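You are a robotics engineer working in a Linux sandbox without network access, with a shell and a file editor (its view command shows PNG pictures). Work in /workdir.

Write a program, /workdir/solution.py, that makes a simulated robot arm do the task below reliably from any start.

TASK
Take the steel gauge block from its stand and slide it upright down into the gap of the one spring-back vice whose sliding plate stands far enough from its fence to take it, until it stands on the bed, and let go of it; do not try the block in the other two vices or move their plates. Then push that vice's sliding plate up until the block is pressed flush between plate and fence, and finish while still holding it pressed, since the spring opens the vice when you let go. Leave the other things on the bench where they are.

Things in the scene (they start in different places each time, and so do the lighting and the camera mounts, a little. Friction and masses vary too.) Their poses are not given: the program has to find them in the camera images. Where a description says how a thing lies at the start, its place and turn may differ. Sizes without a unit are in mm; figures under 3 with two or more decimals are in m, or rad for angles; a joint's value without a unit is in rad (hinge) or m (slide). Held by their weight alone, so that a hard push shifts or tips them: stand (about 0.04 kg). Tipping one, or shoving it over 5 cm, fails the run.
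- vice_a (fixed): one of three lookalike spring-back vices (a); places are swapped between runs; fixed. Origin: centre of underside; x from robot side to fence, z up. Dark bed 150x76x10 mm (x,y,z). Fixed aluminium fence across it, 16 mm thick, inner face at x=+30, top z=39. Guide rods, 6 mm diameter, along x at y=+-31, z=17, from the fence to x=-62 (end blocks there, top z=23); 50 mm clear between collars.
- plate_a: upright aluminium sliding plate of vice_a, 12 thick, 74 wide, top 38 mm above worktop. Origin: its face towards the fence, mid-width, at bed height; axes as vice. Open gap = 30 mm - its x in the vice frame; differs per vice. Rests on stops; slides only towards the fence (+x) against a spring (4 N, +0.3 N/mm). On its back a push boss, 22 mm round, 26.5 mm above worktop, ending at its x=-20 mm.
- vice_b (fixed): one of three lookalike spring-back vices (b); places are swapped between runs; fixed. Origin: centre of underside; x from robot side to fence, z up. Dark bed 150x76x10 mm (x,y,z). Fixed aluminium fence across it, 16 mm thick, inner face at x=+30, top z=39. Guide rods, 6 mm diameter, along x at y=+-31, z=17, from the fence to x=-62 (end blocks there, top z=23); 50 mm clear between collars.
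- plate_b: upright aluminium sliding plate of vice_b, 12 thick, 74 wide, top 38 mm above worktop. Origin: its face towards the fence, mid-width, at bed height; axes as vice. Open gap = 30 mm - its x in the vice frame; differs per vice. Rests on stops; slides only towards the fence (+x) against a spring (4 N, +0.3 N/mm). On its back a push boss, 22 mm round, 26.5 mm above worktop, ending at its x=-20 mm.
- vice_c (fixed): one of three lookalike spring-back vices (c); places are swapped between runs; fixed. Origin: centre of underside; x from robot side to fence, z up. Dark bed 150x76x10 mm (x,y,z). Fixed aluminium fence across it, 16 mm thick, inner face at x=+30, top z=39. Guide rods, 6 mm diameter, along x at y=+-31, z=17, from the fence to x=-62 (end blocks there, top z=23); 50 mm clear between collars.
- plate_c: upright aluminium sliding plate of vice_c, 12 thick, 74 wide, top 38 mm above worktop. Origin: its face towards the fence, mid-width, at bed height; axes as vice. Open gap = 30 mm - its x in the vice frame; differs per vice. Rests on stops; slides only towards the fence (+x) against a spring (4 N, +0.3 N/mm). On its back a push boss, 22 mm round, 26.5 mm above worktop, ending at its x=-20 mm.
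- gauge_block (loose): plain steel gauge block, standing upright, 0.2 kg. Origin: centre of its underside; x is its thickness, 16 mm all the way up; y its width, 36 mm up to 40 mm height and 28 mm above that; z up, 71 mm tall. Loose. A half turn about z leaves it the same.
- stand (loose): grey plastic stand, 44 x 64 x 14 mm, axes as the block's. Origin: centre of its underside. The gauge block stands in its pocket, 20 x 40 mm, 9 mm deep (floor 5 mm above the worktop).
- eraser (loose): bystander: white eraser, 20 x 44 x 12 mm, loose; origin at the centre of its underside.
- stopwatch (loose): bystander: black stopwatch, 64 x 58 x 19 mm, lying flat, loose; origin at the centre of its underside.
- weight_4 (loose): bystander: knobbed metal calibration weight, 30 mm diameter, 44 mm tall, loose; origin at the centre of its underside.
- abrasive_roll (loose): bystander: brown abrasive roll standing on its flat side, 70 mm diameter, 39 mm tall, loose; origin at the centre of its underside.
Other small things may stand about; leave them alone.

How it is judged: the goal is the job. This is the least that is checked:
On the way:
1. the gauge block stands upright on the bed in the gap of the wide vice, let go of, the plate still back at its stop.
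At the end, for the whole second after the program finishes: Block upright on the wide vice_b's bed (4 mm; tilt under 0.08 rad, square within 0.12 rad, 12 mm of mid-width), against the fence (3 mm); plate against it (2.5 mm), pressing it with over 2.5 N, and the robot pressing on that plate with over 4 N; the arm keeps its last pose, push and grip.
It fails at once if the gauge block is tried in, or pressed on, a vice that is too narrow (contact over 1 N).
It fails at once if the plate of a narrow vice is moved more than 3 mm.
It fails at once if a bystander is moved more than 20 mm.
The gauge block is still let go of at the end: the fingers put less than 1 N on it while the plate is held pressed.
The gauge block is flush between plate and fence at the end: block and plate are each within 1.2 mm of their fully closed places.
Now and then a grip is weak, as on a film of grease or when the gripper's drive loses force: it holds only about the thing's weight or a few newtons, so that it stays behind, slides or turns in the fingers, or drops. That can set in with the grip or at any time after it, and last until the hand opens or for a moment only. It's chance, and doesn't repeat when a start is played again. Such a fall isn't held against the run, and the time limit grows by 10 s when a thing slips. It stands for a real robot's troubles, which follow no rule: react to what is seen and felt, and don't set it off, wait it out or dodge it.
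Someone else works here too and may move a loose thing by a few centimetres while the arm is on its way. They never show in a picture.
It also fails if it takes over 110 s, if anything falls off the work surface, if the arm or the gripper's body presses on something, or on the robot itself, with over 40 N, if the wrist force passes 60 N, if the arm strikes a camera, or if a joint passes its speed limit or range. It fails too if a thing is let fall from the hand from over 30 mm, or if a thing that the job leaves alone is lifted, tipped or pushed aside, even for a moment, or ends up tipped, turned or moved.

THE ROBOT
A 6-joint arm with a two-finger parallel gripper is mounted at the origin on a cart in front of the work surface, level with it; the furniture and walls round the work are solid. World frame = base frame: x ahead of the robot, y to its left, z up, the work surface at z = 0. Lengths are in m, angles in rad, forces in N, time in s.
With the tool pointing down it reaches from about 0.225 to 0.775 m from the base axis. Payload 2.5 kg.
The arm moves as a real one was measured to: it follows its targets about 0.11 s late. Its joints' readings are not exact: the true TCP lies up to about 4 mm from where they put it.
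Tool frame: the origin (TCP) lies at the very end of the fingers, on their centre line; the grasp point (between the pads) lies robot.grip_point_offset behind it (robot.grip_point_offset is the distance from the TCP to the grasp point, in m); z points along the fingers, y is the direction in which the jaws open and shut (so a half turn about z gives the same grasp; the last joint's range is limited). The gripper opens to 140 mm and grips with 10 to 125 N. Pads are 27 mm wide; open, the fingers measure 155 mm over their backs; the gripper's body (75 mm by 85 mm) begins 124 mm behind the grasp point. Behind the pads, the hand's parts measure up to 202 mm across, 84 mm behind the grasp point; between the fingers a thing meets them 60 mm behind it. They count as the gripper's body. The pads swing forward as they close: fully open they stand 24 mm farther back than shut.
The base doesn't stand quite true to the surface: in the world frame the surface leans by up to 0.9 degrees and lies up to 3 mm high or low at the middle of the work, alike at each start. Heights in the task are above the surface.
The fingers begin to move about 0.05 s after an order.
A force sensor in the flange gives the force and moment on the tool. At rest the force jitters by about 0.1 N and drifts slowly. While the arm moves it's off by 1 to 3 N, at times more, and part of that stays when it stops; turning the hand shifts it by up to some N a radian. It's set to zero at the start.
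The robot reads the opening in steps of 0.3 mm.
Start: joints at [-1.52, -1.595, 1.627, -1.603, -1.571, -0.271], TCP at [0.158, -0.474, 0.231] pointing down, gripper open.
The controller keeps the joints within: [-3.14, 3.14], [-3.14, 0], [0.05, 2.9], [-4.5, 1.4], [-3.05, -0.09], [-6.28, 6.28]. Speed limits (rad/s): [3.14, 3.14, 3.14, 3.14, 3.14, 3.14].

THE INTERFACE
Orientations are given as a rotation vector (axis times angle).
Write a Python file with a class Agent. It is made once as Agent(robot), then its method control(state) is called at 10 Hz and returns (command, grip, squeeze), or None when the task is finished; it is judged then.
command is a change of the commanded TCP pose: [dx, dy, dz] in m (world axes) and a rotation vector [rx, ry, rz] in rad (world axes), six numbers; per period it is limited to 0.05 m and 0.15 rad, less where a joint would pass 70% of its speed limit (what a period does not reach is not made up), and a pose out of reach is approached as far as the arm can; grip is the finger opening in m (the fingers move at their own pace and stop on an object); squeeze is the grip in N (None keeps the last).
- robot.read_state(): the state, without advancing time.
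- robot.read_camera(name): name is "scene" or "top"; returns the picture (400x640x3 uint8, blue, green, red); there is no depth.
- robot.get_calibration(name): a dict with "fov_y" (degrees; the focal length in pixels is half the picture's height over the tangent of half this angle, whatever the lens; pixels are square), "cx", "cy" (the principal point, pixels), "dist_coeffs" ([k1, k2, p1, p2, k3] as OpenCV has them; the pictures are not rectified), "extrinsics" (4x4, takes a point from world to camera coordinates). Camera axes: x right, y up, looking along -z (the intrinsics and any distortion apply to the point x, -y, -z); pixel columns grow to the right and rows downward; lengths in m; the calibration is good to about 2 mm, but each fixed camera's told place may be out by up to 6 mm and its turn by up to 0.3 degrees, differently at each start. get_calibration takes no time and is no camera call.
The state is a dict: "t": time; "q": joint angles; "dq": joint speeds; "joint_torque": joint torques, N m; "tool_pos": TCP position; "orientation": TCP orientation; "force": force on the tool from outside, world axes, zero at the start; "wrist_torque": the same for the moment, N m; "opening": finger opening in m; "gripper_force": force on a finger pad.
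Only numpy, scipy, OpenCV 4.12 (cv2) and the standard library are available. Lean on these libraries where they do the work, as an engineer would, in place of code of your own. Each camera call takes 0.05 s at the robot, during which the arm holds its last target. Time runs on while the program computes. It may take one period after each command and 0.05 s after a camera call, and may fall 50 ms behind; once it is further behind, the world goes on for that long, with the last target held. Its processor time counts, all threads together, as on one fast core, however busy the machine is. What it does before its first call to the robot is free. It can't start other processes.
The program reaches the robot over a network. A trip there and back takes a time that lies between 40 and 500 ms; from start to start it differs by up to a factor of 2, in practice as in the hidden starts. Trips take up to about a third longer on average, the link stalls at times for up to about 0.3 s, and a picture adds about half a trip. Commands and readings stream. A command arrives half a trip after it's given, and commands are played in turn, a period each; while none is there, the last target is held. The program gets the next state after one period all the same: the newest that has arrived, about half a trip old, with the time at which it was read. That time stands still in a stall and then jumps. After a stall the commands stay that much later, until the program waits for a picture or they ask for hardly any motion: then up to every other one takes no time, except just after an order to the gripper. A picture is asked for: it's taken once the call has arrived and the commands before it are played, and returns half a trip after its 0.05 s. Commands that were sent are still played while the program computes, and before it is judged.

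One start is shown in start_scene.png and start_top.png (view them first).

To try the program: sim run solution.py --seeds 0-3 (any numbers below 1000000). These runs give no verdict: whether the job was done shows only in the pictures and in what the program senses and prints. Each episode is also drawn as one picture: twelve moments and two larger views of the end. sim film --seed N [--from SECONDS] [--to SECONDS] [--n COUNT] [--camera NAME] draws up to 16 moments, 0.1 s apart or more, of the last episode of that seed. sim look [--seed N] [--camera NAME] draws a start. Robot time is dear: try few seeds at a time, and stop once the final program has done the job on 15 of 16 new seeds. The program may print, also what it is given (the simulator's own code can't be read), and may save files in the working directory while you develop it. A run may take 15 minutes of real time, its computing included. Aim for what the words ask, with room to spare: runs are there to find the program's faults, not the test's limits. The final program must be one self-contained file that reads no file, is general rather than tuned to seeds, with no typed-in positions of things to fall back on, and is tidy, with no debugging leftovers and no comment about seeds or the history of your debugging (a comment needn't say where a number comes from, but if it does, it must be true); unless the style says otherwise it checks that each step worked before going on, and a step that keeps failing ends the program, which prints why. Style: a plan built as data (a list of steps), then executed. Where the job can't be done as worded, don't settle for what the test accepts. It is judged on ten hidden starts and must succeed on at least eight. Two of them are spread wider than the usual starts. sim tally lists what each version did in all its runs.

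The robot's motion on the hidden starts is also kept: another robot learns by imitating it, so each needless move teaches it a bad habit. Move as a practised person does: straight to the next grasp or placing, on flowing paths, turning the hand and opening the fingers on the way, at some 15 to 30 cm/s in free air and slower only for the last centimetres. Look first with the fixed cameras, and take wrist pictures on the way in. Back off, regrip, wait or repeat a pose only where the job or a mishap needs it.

View /workdir/start_scene.png

View /workdir/start_top.png

```bash
cd /workdir; ls -la; sim --help; sim run --help; nproc; python3 -V
```

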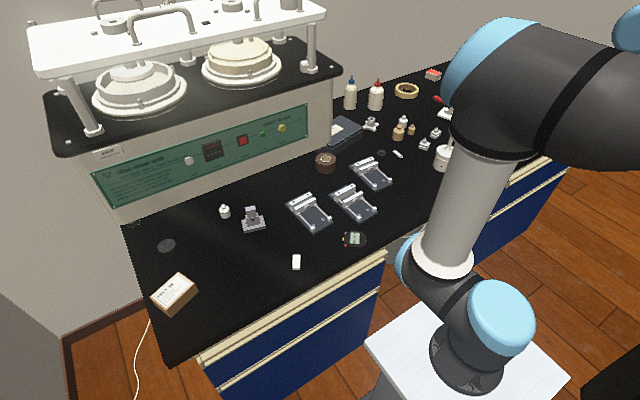

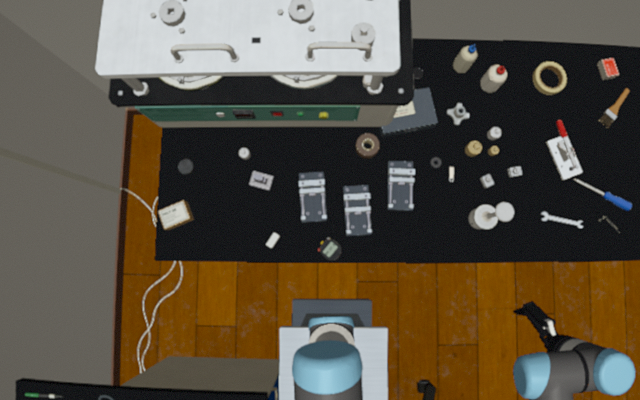

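```text
total 864
drwxr-xr-x  3 agent agent   4096 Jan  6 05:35 .
drwxr-xr-x 23 root  root    4096 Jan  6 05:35 ..
drwxr-xr-x  2 agent agent   4096 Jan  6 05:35 pics
-rw-r--r--  1 agent agent 475354 Jan  1  1970 start_scene.png
-rw-r--r--  1 agent agent 389149 Jan  1  1970 start_top.png
usage: sim [-h] {run,look,film,tally} ...

positional arguments:
  {run,look,film,tally}

options:
  -h, --help            show this help message and exit
usage: sim run [-h] [--seeds SEEDS] [--film] program

positional arguments:
  program

options:
  -h, --help     show this help message and exit
  --seeds SEEDS
  --film
4
Python 3.13.15
```

```bash
cd /workdir; sim look --help; sim film --help; mkdir -p data; cat > grab.py <<'E'
import numpy as np, cv2, pickle, time
class Agent:
    def __init__(s, robot):
        s.r=robot
        d={'cal':{n:robot.get_calibration(n) for n in('scene','top')},'state':robot.read_state(),'img':{'scene':[],'top':[]}}
        for i in range(4):
            for n in('scene','top'):
                d['img'][n].append(robot.read_camera(n)); print(robot.read_state()['t'])
        print(d['cal'],d['state'],robot.grip_point_offset,dir(robot))
        pickle.dump(d,open('/workdir/data/g_%d.pkl'%(time.time()*1000),'wb'))
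    def control(s,st): return None
E
time sim run grab.py --seeds 0-1; ls data pics; time sim look --seed 5; ls pics
```

```text
usage: sim look [-h] [--seed SEED] [--camera CAMERA]

options:
  -h, --help       show this help message and exit
  --seed SEED
  --camera CAMERA
usage: sim film [-h] [--seed SEED] [--from START] [--to STOP] [--n N]
                [--camera CAMERA]

options:
  -h, --help       show this help message and exit
  --seed SEED
  --from START
  --to STOP
  --n N
  --camera CAMERA
seed 0: ran (6.25 s)
  peaks (forces smoothed over 0.04 s; joint_speed as a share of its limit): {'wrist_N': 0.03, 'joint_speed': 0.0}
  printed:
    0.4167
    1.0
    1.625
    2.225
    2.8583
    3.5
    4.1417
    4.725
    {'scene': {'fov_y': 60.59157152438411, 'cx': 320.14703494664786, 'cy': 199.36485559259827, 'dist_coeffs': array([0.00671878, 0.        , 0.        , 0.        , 0.        ]), 'extrinsics': array([[-0.5779572 , -0.81577016, -0.02201197,  0.31331568],
           [ 0.58884752, -0.43555817,  0.68084336, -0.32331434],
           [-0.56499919,  0.38053663,  0.73209821, -0.73192051],
           [ 0.        ,  0.        ,  0.        ,  1.        ]])}, 'top': {'fov_y': 47.468789557486595, 'cx': 320.76994128725005, 'cy': 192.80725422726545, 'dist_coeffs': array([-0.11260619,  0.        ,  0.        ,  0.        ,  0.        ]), 'extrinsics': array([[ 0.00264441, -0.99999045, -0.00347868,  0.04633972],
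           [ 0.99268395,  0.00220513,  0.1207216 , -0.55113479],
           [-0.12071278, -0.00377246,  0.99268031, -1.28851077],
           [ 0.        ,  0.        ,  0.        ,  1.        ]])}} {'t': 0.0, 'q': array([-1.520304, -1.5945  ,  1.6272  , -1.6035  , -1.5708  , -0.271308]), 'dq': array([ 0.00067483,  0.00019004, -0.00055217, -0.0006011 , -0.00021604,
           -0.00025893]), 'joint_torque': array([ 2.83931867e-03, -2.21003705e+01, -2.37392183e+01, -2.66877572e+00,
            5.83468858e-03,  2.65842908e-03]), 'tool_pos': array([ 0.15814072, -0.47434162,  0.23119886]), 'orientation': array([ 2.54863401e+00, -1.83685509e+00, -8.99076296e-07]), 'force': array([0., 0., 0.]), 'wrist_torque': array([-4.73592192e-05, -6.66359344e-04,  4.03087697e-04]), 'gripper_force': 0.0, 'opening': 0.140007} 0.0188 ['IKError', '__class__', '__delattr__', '__dict__', '__dir__', '__doc__', '__eq__', '__format__', '__ge__', '__getattribute__', '__getstate__', '__gt__', '__hash__', '__init__', '__init_subclass__', '__le__', '__lt__', '__module__', '__ne__', '__new__', '__reduce__', '__reduce_ex__', '__repr__', '__setattr__', '__sizeof__', '__str__', '__subclasshook__', '__weakref__', 'get_calibration', 'grip_point_offset', 'read_camera', 'read_state']
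seed 1: ran (7.33 s)
  peaks (forces smoothed over 0.04 s; joint_speed as a share of its limit): {'wrist_N': 0.03, 'joint_speed': 0.0}
  printed:
    0.5083
    1.225
    2.0167
    2.7667
    3.5
    4.3
    5.0583
    5.8083
    {'scene': {'fov_y': 60.59157152438411, 'cx': 320.14703494664786, 'cy': 199.36485559259827, 'dist_coeffs': array([0.00671878, 0.        , 0.        , 0.        , 0.        ]), 'extrinsics': array([[-0.53417687, -0.84534205, -0.00720351,  0.33968417],
           [ 0.61247942, -0.39287474,  0.68594344, -0.34754349],
           [-0.58268691,  0.36200312,  0.7276192 , -0.72114299],
           [ 0.        ,  0.        ,  0.        ,  1.        ]])}, 'top': {'fov_y': 47.468789557486595, 'cx': 320.76994128725005, 'cy': 192.80725422726545, 'dist_coeffs': array([-0.11260619,  0.        ,  0.        ,  0.        ,  0.        ]), 'extrinsics': array([[-1.92165791e-02, -9.99815131e-01, -6.53672812e-04,
             4.04158265e-02],
           [ 9.95172432e-01, -1.91902718e-02,  9.62474063e-02,
            -5.17784308e-01],
           [-9.62421573e-02,  1.19902873e-03,  9.95357227e-01,
            -1.29739556e+00],
           [ 0.00000000e+00,  0.00000000e+00,  0.00000000e+00,
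             1.00000000e+00]])}} {'t': 0.0, 'q': array([-1.520304, -1.5945  ,  1.6272  , -1.6035  , -1.5708  , -0.271296]), 'dq': array([ 0.00026419,  0.00047951, -0.00046459, -0.00037867,  0.00092665,
            0.00025921]), 'joint_torque': array([ 4.26381628e-03, -2.21089844e+01, -2.37359671e+01, -2.66780018e+00,
            1.30936114e-02,  6.14805865e-03]), 'tool_pos': array([ 0.15814072, -0.47434162,  0.23119886]), 'orientation': array([ 2.54862299e+00, -1.83687038e+00, -8.99027635e-07]), 'force': array([0., 0., 0.]), 'wrist_torque': array([0.00772348, 0.00514869, 0.00291029]), 'gripper_force': 0.0, 'opening': 0.140007} 0.0188 ['IKError', '__class__', '__delattr__', '__dict__', '__dir__', '__doc__', '__eq__', '__format__', '__ge__', '__getattribute__', '__getstate__', '__gt__', '__hash__', '__init__', '__init_subclass__', '__le__', '__lt__', '__module__', '__ne__', '__new__', '__reduce__', '__reduce_ex__', '__repr__', '__setattr__', '__sizeof__', '__str__', '__subclasshook__', '__weakref__', 'get_calibration', 'grip_point_offset', 'read_camera', 'read_state']
2 run
data:
g_1799214417321.pkl
g_1799214418545.pkl

pics:
picture: /workdir/pics/look_1.png
look_1.png

real	0m19.542s
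user	0m0.028s
sys	0m0.009s

real	0m3.725s
user	0m0.033s
sys	0m0.005s
```

```bash
cd /workdir; cat > v.py <<'E'
import pickle,glob,cv2,numpy as np
fs=sorted(glob.glob('data/g_*'))
for i,f in enumerate(fs):
    d=pickle.load(open(f,'rb'))
    t=np.array(d['img']['top']).astype(float); s=np.array(d['img']['scene']).astype(float)
    print(t.std(0,ddof=1)[140:250,230:430].mean(), s.std(0,ddof=1)[140:250,200:400].mean())
    a=cv2.resize(t[0][135:255,220:450].astype('uint8'),None,fx=6,fy=6,interpolation=cv2.INTER_CUBIC)
    b=cv2.resize(s[0][140:260,200:430].astype('uint8'),None,fx=6,fy=6,interpolation=cv2.INTER_CUBIC)
    cv2.imwrite(f'pics/z{i}.png',np.vstack([a,b]))
E
python3 v.py; python3 -c "
import cv2;print(cv2.imread('pics/look_1.png').shape)"; pip list 2>/dev/null
```

View /workdir/pics/z0.png

View /workdir/pics/z1.png

View /workdir/pics/look_1.png

```text
2.047212351795973 3.1697247161088056
2.278661604607771 3.293134391156168
(400, 640, 3)
```

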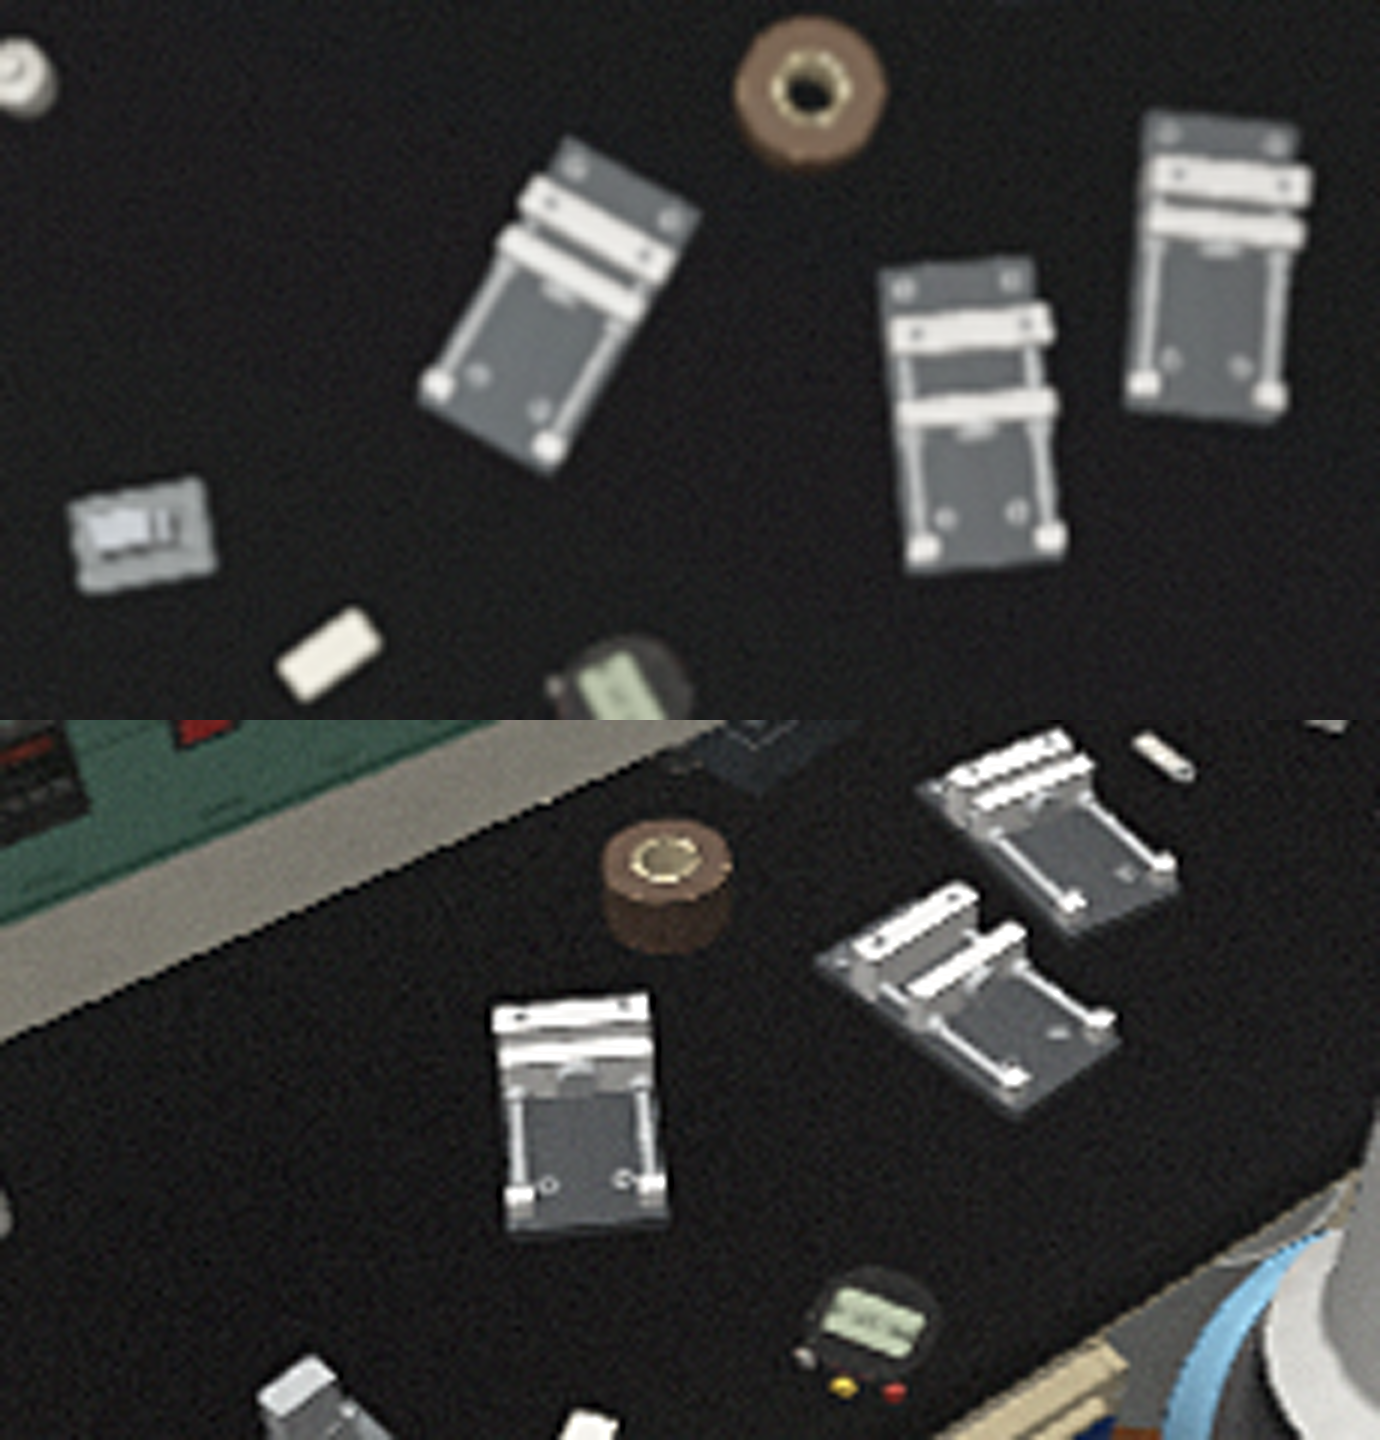

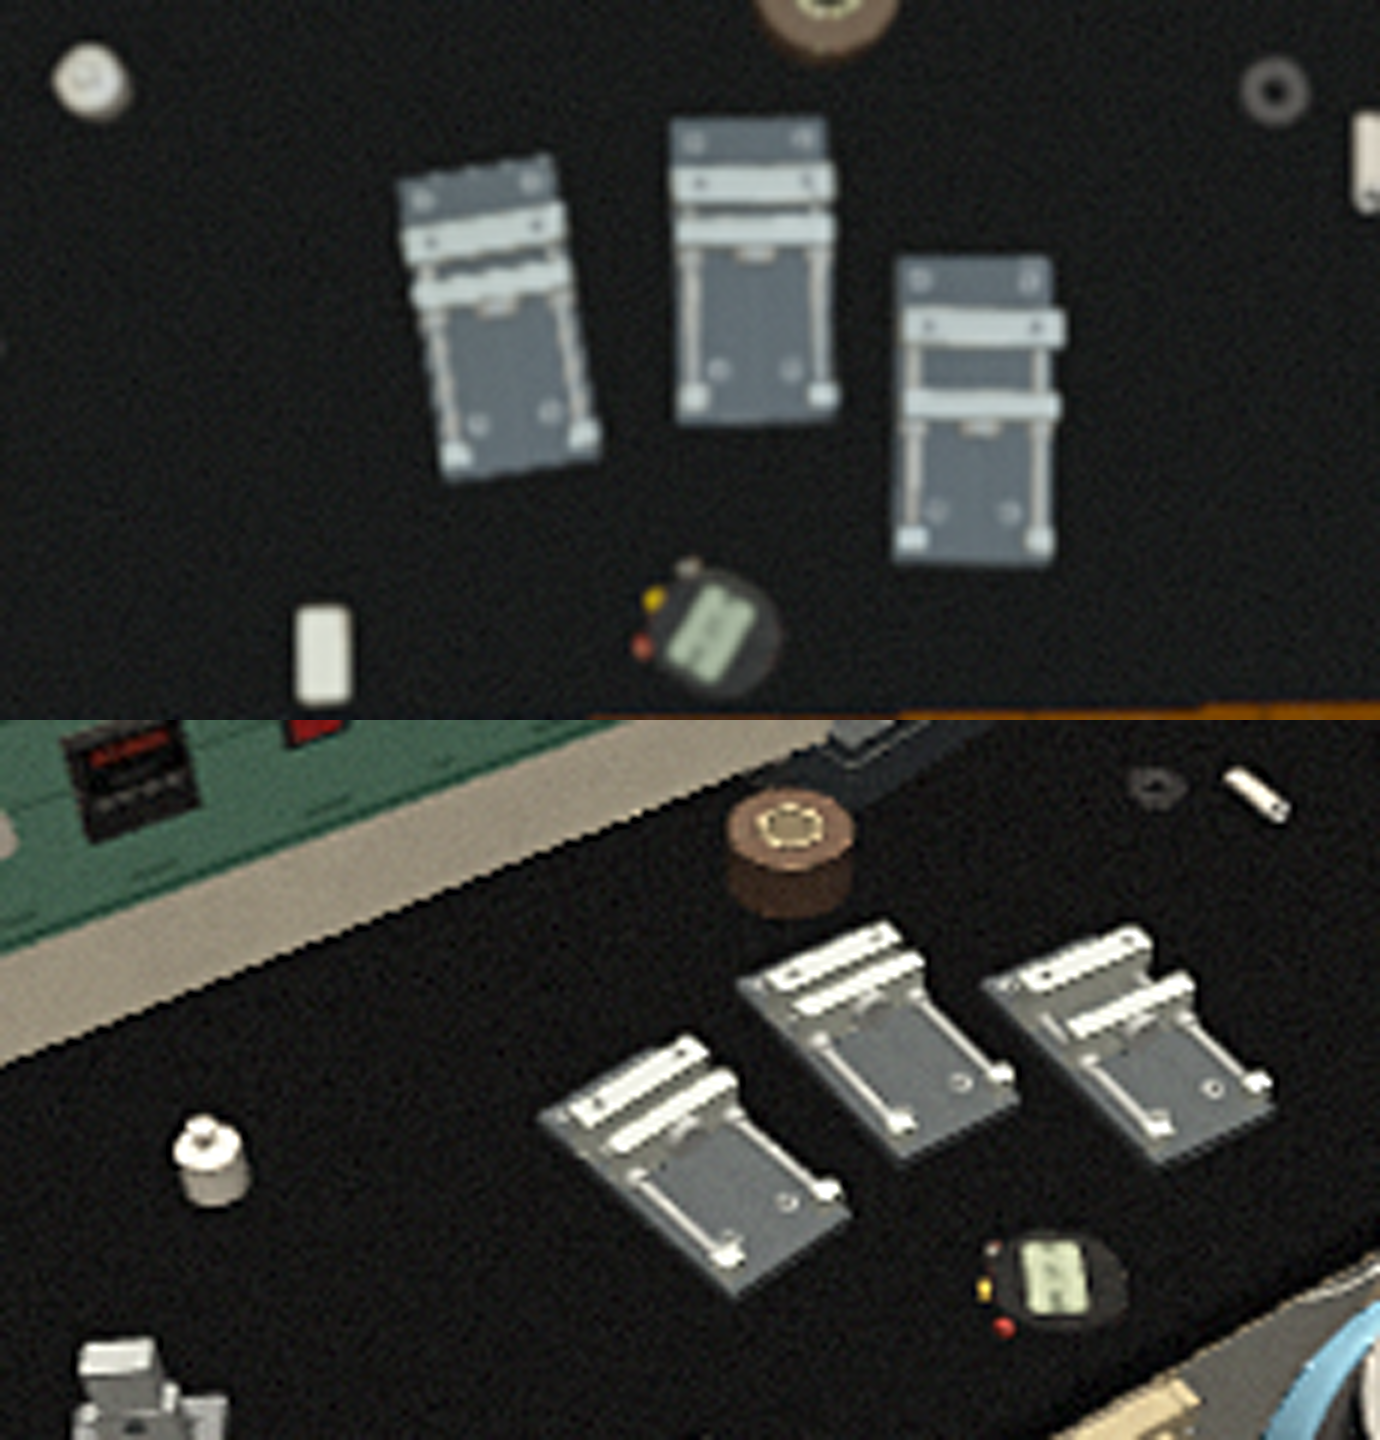

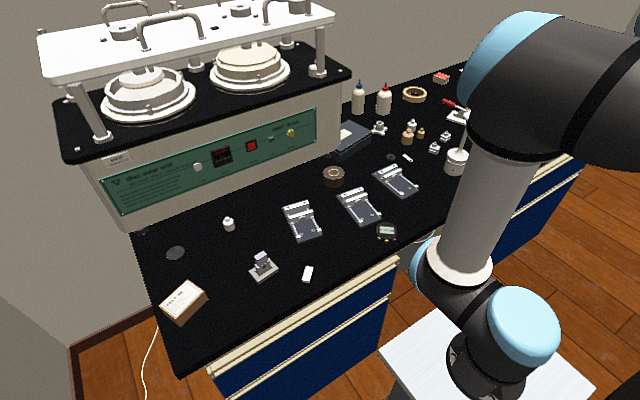

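```bash
cd /workdir; sed -i 's/range(4)/range(1)/; s/; print(robot.read_state()\[.t.\])//; /print(d/d' grab.py; sim run grab.py --seeds 2-15 | grep seed; cat > v.py <<'E'
import pickle,glob,cv2,numpy as np
fs=sorted(glob.glob('data/g_*'))
T=[]
for i,f in enumerate(fs):
    d=pickle.load(open(f,'rb'))
    T.append(cv2.resize(d['img']['top'][0][100:280,180:480],None,fx=1.5,fy=1.5,interpolation=cv2.INTER_CUBIC))
    print([np.linalg.inv(d['cal'][n]['extrinsics'])[:3,3].round(3) for n in('scene','top')])
cv2.imwrite('pics/z0.png',np.vstack([np.hstack(T[i:i+4]) for i in range(0,16,4)]))
E
python3 v.py
```

View /workdir/pics/z0.png

```text
seed 2: ran (2.73 s)
seed 3: ran (2.59 s)
seed 4: ran (2.99 s)
seed 5: ran (2.58 s)
seed 6: ran (2.91 s)
seed 7: ran (2.9 s)
seed 8: ran (3.03 s)
seed 9: ran (2.8 s)
seed 10: ran (2.91 s)
seed 11: ran (2.43 s)
seed 12: ran (2.51 s)
seed 13: ran (2.75 s)
seed 14: ran (2.82 s)
seed 15: ran (2.97 s)
[array([-0.042,  0.393,  0.763]), array([0.391, 0.043, 1.346])]
[array([-0.026,  0.412,  0.766]), array([0.391, 0.032, 1.341])]
[array([-0.037,  0.421,  0.765]), array([0.367, 0.031, 1.369])]
[array([-0.037,  0.405,  0.776]), array([0.393, 0.024, 1.365])]
[array([-0.047,  0.393,  0.771]), array([0.378, 0.024, 1.37 ])]
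[array([-0.031,  0.416,  0.787]), array([0.393, 0.031, 1.338])]
[array([-0.024,  0.422,  0.789]), array([0.374, 0.013, 1.366])]
[array([-0.055,  0.4  ,  0.761]), array([0.392, 0.042, 1.337])]
[array([-0.057,  0.41 ,  0.784]), array([0.367, 0.037, 1.36 ])]
[array([-0.045,  0.425,  0.763]), array([0.363, 0.026, 1.367])]
[array([-0.055,  0.417,  0.784]), array([0.369, 0.029, 1.339])]
[array([-0.055,  0.414,  0.762]), array([0.381, 0.027, 1.372])]
[array([-0.026,  0.409,  0.778]), array([0.373, 0.022, 1.37 ])]
[array([-0.037,  0.41 ,  0.765]), array([0.393, 0.016, 1.348])]
[array([-0.036,  0.409,  0.762]), array([0.368, 0.026, 1.339])]
[array([-0.061,  0.407,  0.759]), array([0.372, 0.014, 1.338])]
```

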